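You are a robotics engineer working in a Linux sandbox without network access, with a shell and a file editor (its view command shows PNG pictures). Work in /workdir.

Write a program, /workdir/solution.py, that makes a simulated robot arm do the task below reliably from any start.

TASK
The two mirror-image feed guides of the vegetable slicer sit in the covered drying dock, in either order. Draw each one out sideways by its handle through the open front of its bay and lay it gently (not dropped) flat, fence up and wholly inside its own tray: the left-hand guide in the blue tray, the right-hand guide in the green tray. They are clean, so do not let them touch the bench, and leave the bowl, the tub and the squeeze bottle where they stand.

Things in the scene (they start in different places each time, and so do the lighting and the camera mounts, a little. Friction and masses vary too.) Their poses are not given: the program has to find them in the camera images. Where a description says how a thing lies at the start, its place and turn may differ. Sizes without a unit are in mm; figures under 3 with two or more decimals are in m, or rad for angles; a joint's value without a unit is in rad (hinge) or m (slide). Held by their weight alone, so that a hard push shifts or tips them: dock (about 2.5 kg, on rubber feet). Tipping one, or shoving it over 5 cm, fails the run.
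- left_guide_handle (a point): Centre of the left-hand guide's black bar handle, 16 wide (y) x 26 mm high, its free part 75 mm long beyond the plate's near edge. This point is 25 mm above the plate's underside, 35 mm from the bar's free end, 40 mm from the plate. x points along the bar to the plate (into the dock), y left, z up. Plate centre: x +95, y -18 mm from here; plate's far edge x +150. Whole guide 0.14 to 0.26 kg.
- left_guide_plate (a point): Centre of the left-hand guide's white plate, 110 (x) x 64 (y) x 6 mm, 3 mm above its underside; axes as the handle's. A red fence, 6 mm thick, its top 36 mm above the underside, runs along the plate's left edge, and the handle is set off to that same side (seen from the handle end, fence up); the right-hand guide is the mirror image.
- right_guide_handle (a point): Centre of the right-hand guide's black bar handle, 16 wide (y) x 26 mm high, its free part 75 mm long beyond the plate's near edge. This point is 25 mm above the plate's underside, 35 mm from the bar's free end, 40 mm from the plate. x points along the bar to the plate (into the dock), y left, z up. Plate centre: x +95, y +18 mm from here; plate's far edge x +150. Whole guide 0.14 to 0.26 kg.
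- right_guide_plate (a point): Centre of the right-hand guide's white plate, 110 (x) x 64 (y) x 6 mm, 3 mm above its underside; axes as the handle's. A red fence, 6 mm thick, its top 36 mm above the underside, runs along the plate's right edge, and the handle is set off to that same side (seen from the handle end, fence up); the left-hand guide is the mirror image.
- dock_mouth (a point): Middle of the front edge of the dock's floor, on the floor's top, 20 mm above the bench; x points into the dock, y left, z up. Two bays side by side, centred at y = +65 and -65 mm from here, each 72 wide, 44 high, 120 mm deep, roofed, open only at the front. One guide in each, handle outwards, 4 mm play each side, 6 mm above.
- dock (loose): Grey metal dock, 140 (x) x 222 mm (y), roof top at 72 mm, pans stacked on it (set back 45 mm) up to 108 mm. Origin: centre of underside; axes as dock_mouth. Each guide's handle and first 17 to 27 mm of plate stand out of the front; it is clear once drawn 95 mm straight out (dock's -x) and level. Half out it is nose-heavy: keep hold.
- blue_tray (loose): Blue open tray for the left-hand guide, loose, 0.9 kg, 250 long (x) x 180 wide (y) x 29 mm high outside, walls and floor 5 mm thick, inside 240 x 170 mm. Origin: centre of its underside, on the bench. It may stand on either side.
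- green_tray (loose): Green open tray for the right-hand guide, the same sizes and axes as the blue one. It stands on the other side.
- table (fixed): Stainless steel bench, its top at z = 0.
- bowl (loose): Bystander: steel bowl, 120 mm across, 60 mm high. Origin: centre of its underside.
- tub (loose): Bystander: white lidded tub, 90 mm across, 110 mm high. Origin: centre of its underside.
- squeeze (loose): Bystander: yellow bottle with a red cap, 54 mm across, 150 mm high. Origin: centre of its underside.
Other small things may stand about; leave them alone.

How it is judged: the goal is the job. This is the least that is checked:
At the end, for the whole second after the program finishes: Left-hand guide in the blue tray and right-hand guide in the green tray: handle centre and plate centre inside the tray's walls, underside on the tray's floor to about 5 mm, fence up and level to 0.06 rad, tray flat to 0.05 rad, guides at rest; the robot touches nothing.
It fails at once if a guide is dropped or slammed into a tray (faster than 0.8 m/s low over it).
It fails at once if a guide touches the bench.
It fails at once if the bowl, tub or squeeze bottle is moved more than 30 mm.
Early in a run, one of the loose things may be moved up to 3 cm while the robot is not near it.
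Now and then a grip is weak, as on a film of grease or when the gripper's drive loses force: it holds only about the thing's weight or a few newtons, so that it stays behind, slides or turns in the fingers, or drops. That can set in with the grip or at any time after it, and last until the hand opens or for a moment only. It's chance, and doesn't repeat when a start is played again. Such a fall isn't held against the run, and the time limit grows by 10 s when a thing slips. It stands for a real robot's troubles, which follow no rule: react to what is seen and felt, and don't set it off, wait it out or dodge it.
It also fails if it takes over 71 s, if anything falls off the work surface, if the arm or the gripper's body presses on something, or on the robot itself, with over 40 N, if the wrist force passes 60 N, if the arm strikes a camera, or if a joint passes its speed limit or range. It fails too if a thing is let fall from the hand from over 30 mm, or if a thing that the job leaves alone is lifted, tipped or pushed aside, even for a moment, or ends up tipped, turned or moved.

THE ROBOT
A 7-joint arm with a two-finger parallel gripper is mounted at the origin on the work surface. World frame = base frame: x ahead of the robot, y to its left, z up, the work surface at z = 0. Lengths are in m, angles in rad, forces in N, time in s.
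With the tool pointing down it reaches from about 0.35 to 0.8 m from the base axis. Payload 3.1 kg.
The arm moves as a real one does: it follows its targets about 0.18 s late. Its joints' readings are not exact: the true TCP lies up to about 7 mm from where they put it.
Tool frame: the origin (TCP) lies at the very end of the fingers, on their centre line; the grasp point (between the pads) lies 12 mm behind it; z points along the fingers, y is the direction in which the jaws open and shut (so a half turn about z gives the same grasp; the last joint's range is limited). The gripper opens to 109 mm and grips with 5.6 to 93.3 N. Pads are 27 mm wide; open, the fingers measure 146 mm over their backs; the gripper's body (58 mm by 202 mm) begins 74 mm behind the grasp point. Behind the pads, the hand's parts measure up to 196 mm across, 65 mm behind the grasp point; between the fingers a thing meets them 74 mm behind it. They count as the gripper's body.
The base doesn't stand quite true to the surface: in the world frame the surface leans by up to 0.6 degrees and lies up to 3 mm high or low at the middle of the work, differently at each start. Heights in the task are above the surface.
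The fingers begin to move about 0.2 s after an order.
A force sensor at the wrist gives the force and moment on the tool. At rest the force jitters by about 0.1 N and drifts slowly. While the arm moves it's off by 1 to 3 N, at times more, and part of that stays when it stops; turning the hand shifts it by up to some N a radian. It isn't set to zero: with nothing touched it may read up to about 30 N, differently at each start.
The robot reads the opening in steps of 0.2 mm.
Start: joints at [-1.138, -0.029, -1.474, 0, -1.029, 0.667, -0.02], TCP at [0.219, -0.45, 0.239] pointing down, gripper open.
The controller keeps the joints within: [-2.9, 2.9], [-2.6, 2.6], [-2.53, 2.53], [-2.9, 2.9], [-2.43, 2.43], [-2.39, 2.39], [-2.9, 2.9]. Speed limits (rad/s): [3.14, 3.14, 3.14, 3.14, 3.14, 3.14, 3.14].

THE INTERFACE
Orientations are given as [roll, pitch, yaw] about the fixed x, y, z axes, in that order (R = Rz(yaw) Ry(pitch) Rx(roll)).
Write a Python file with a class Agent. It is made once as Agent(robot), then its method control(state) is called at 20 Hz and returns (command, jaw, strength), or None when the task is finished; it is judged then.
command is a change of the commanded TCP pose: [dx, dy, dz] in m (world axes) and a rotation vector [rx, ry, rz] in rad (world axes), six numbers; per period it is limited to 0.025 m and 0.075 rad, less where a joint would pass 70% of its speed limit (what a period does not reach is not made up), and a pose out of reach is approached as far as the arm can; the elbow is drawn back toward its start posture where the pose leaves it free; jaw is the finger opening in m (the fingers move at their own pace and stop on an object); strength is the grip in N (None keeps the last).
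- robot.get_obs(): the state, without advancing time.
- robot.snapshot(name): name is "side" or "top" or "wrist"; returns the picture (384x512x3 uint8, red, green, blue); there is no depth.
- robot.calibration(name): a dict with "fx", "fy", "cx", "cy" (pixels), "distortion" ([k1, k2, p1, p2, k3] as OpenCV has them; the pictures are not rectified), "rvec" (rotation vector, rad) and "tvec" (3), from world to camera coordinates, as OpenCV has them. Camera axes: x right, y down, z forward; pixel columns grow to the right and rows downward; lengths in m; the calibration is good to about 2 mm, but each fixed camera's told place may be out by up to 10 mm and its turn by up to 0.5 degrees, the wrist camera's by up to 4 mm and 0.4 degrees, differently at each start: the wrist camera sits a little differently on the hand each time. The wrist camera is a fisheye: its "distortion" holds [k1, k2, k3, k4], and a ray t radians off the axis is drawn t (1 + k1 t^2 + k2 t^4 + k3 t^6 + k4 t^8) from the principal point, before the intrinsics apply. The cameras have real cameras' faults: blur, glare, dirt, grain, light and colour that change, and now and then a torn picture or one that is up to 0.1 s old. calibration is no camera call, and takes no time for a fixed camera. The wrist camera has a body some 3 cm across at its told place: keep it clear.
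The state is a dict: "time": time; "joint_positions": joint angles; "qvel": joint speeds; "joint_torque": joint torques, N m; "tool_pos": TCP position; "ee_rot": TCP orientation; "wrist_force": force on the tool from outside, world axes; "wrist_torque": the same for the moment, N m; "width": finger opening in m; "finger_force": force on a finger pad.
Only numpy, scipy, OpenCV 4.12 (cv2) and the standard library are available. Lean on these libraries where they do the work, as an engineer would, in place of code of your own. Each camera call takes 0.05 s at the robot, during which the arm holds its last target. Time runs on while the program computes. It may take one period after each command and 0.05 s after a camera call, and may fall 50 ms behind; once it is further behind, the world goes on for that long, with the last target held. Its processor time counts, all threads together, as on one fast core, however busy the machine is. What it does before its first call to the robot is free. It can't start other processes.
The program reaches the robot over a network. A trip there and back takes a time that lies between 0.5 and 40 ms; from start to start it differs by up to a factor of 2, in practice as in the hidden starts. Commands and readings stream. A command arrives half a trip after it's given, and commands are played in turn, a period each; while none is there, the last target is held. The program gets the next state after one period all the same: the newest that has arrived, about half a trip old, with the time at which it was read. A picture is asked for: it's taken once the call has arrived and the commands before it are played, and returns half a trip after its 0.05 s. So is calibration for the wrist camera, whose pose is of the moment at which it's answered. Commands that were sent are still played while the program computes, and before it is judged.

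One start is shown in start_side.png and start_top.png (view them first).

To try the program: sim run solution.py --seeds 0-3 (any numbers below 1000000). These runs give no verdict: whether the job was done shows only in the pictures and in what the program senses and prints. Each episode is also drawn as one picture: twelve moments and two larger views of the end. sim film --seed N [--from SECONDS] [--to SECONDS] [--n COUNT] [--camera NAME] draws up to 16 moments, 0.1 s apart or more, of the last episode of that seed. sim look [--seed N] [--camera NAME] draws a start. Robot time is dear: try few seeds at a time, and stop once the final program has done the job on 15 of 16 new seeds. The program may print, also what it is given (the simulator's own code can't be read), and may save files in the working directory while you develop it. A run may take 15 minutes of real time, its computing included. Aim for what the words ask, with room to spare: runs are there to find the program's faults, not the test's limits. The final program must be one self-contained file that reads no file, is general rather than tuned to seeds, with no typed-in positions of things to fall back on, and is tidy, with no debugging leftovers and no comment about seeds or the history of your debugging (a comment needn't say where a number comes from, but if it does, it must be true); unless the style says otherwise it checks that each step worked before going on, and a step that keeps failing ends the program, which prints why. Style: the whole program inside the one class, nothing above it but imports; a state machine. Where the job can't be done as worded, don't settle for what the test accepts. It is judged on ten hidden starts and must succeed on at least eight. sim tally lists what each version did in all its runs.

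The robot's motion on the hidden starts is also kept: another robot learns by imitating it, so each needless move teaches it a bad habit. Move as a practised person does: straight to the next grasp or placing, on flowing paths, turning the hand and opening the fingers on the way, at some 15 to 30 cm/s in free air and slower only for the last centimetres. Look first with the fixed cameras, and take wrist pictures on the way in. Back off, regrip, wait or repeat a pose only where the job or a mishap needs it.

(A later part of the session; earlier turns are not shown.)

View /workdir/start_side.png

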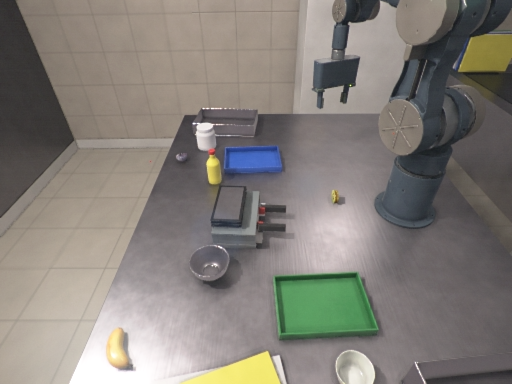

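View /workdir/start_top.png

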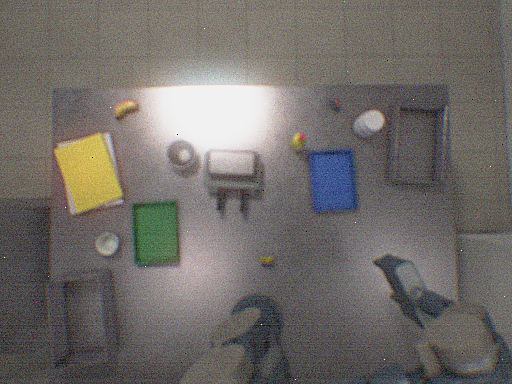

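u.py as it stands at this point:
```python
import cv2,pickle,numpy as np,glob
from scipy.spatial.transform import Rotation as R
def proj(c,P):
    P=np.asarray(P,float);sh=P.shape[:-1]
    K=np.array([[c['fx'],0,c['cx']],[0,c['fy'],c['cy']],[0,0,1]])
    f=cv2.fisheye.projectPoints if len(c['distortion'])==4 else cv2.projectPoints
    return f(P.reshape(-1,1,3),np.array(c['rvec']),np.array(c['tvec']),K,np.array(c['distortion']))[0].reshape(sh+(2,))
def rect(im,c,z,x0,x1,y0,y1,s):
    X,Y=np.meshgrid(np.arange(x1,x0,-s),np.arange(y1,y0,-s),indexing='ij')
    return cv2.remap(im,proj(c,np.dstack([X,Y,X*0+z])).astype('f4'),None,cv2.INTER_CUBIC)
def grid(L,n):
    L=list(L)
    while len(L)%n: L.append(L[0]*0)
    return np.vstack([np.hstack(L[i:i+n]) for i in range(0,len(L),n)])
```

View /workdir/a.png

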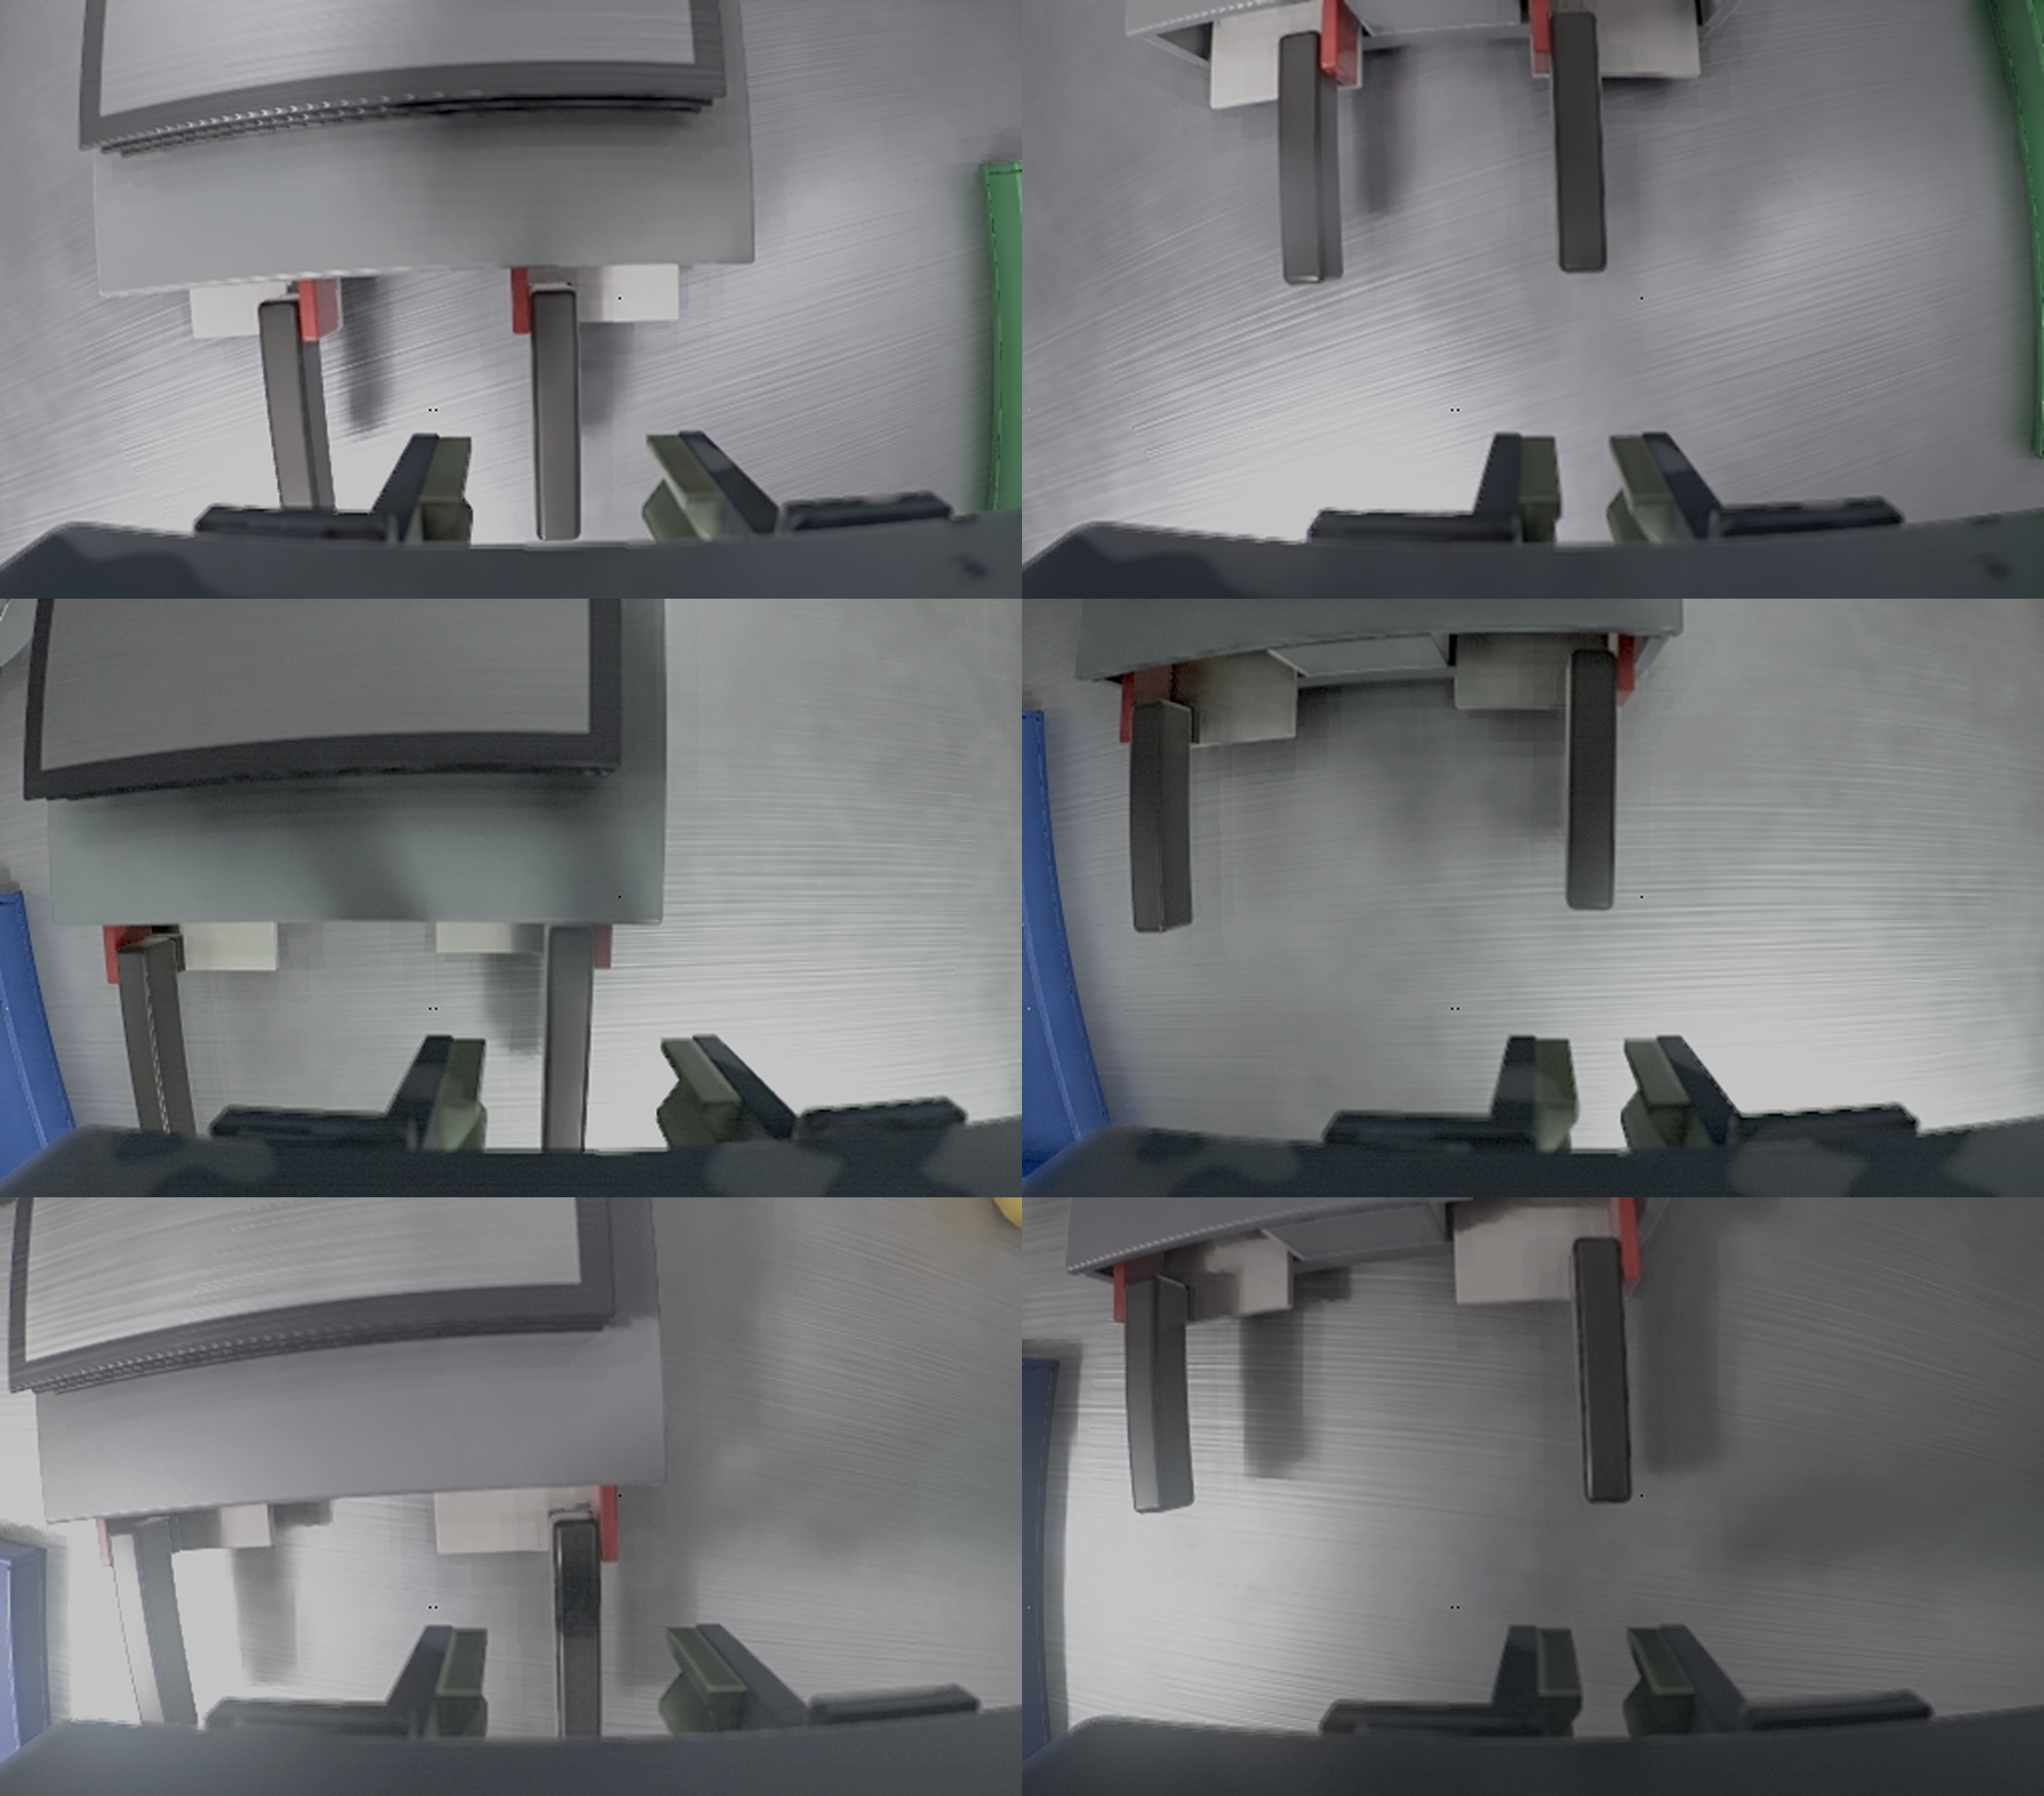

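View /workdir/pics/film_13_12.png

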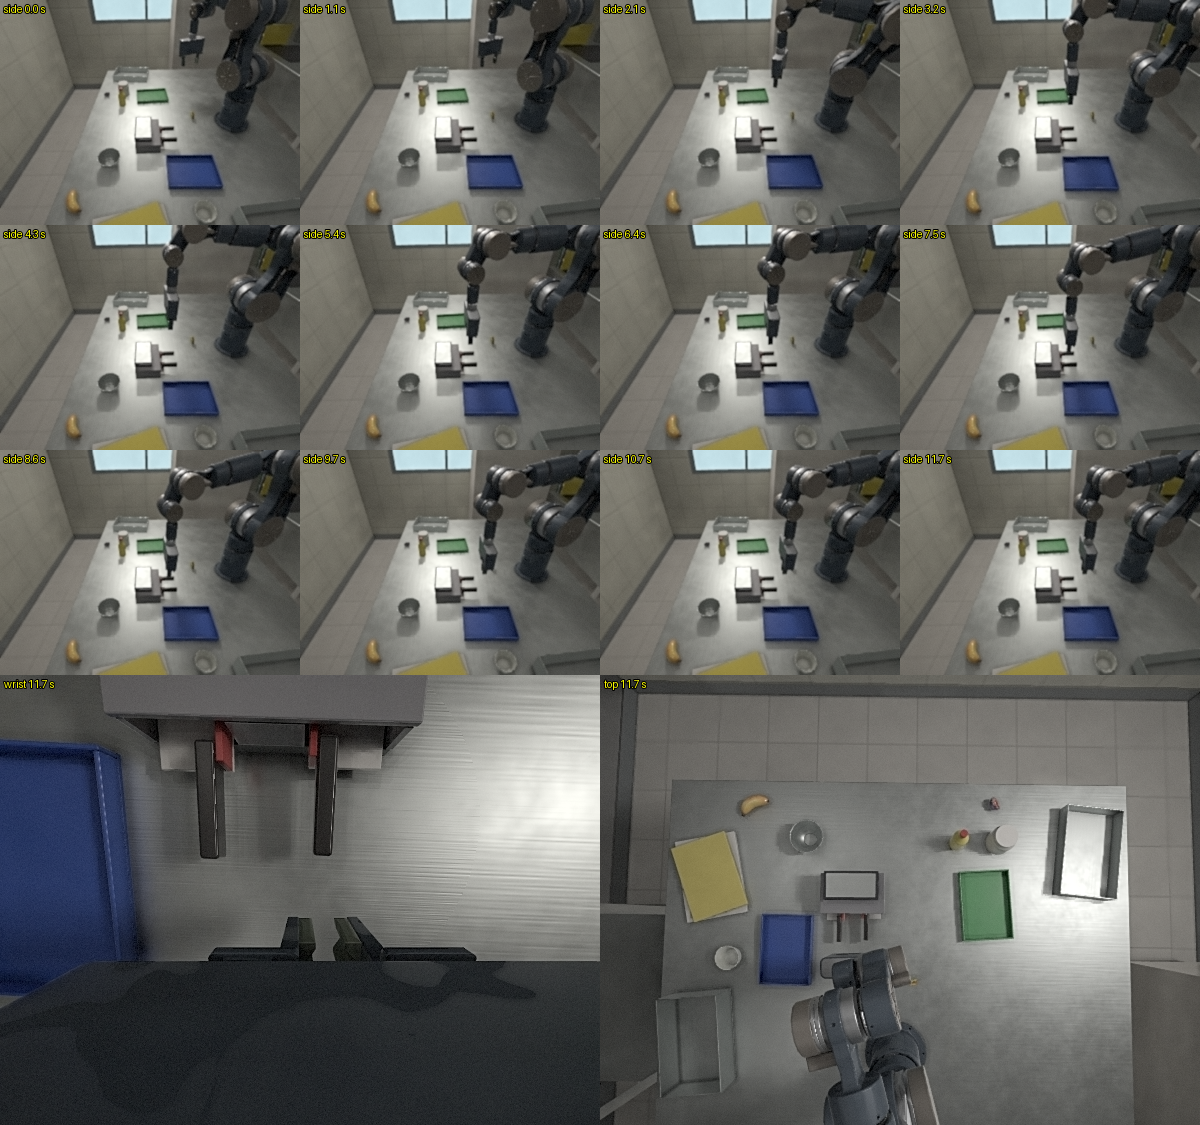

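```bash
cd /workdir; python3 -c "
from u import *
D=[pickle.load(open(f,'rb')) for f in sorted(glob.glob('d/p*.pkl'))]
L=[]
for d in D[:8]:
  im=cv2.resize(d['wrist'][0][195:285,90:470],None,fx=4,fy=4,interpolation=cv2.INTER_CUBIC)
  Rt=R.from_euler('xyz',d['st']['ee_rot']);w=d['st']['width']/2
  for s in(-1,1):
    P=proj(d['cwrist'],Rt.apply([[-.0115,s*w,0],[-.0115,s*(w+.015),0],[-.0135,s*(w+.0185),-.04]])+d['st']['tool_pos'])
    for p in P: cv2.circle(im,tuple(((p-[90,195]+.5)*4).astype(int).tolist()),2,(255,0,0),-1)
  L.append(im[:300])
cv2.imwrite('a.png',grid(L[:6],1)[...,::-1])
D=[pickle.load(open(f,'rb')) for f in sorted(glob.glob('d/w*.pkl'))]
L=[]
for d in D[:2]:
  b=d['b'];im,c,st=d['pics'][1]
  for z in (.072,.108):
    X,Y=np.meshgrid(np.arange(.15,-.11,-.0005),np.arange(.15,-.15,-.0005),indexing='ij')
    P=R.from_euler('z',b[3]).apply(np.dstack([X,Y,X*0+z]).reshape(-1,3)).reshape(X.shape+(3,))+[b[1],b[2],0]
    L.append(cv2.remap(im,proj(c,P).astype('f4'),None,cv2.INTER_CUBIC))
  L.append(cv2.remap(d['ims']['side'],proj(d['cals']['side'],P).astype('f4'),None,cv2.INTER_CUBIC))
cv2.imwrite('b.png',grid(L,3)[...,::-1])
"
```

View /workdir/a.png

View /workdir/b.png

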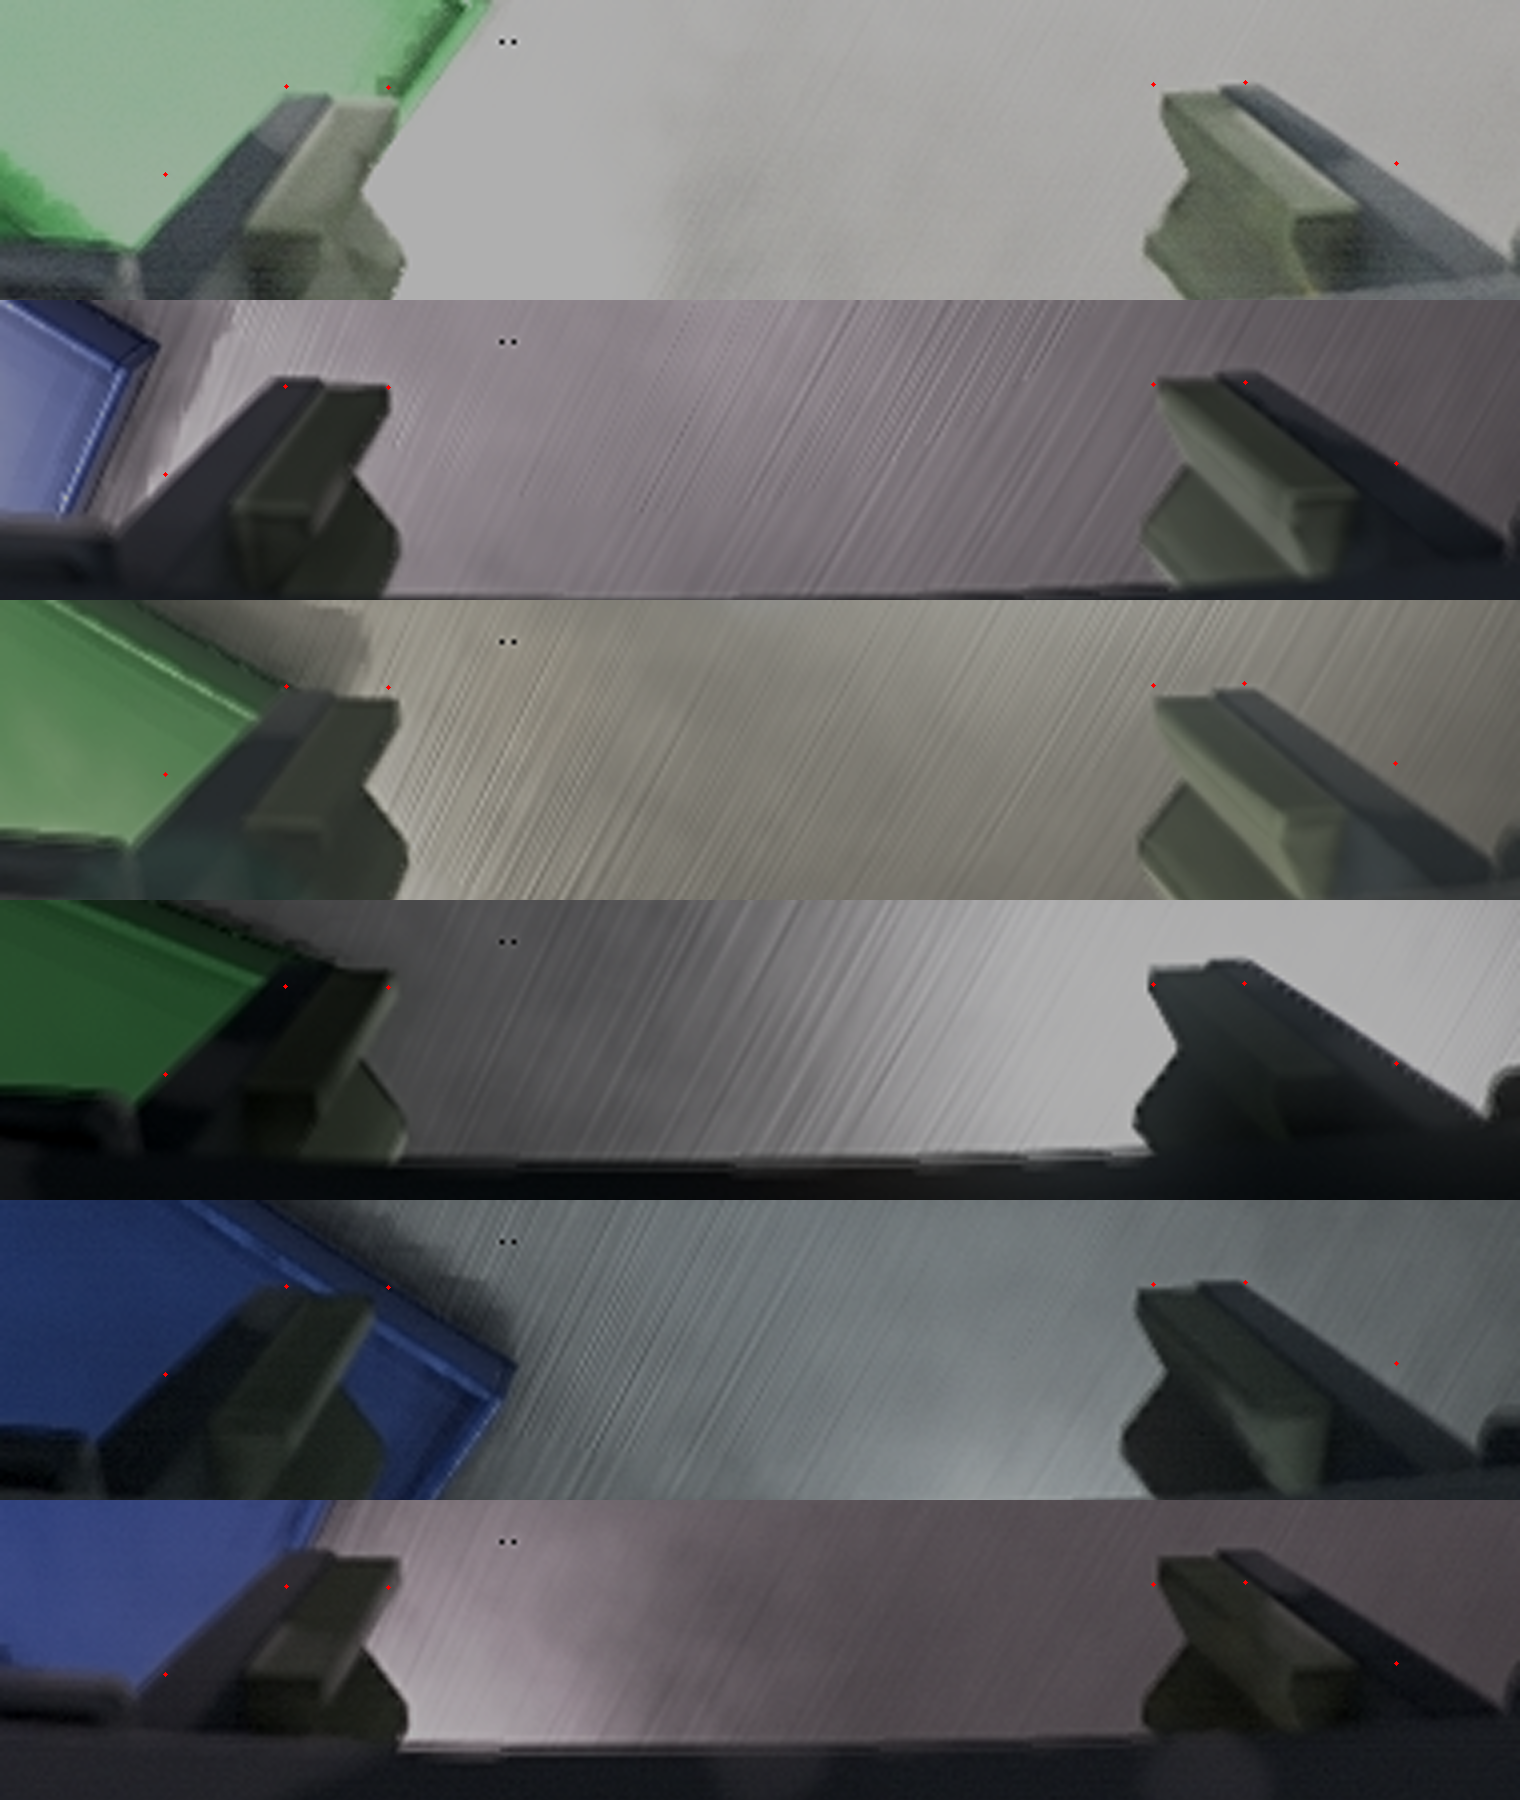

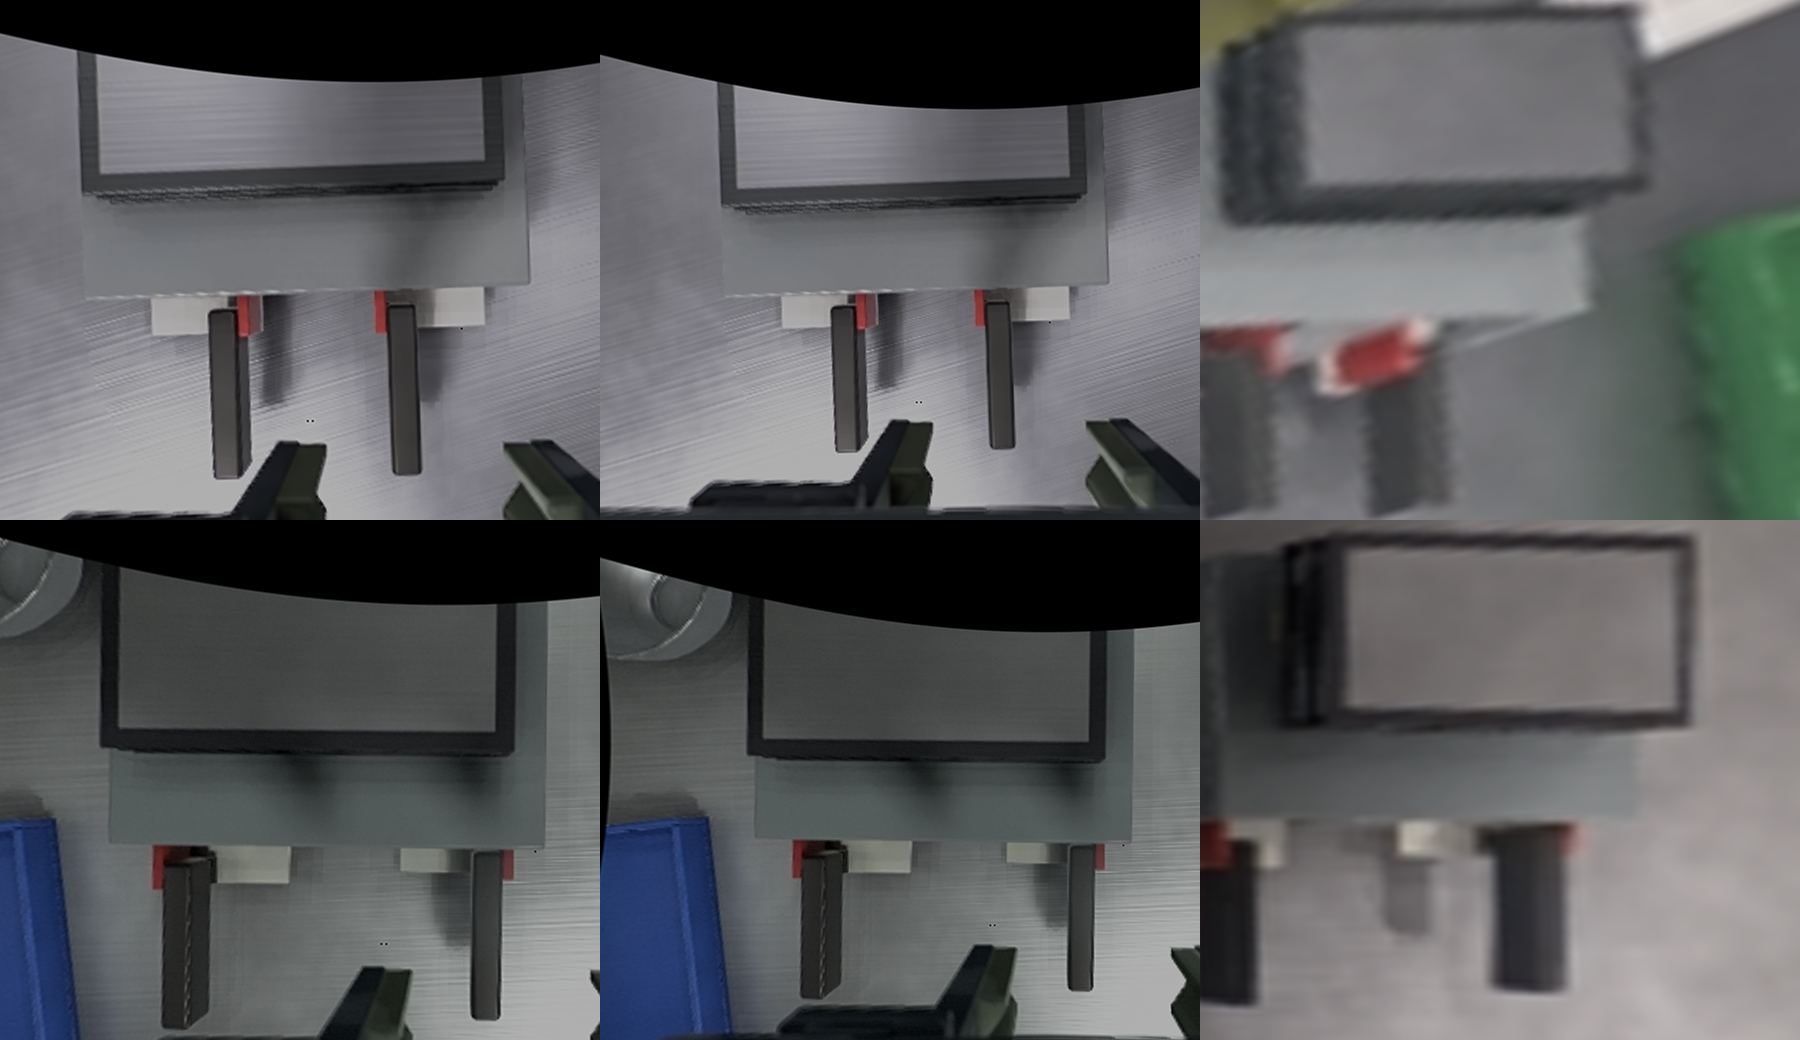

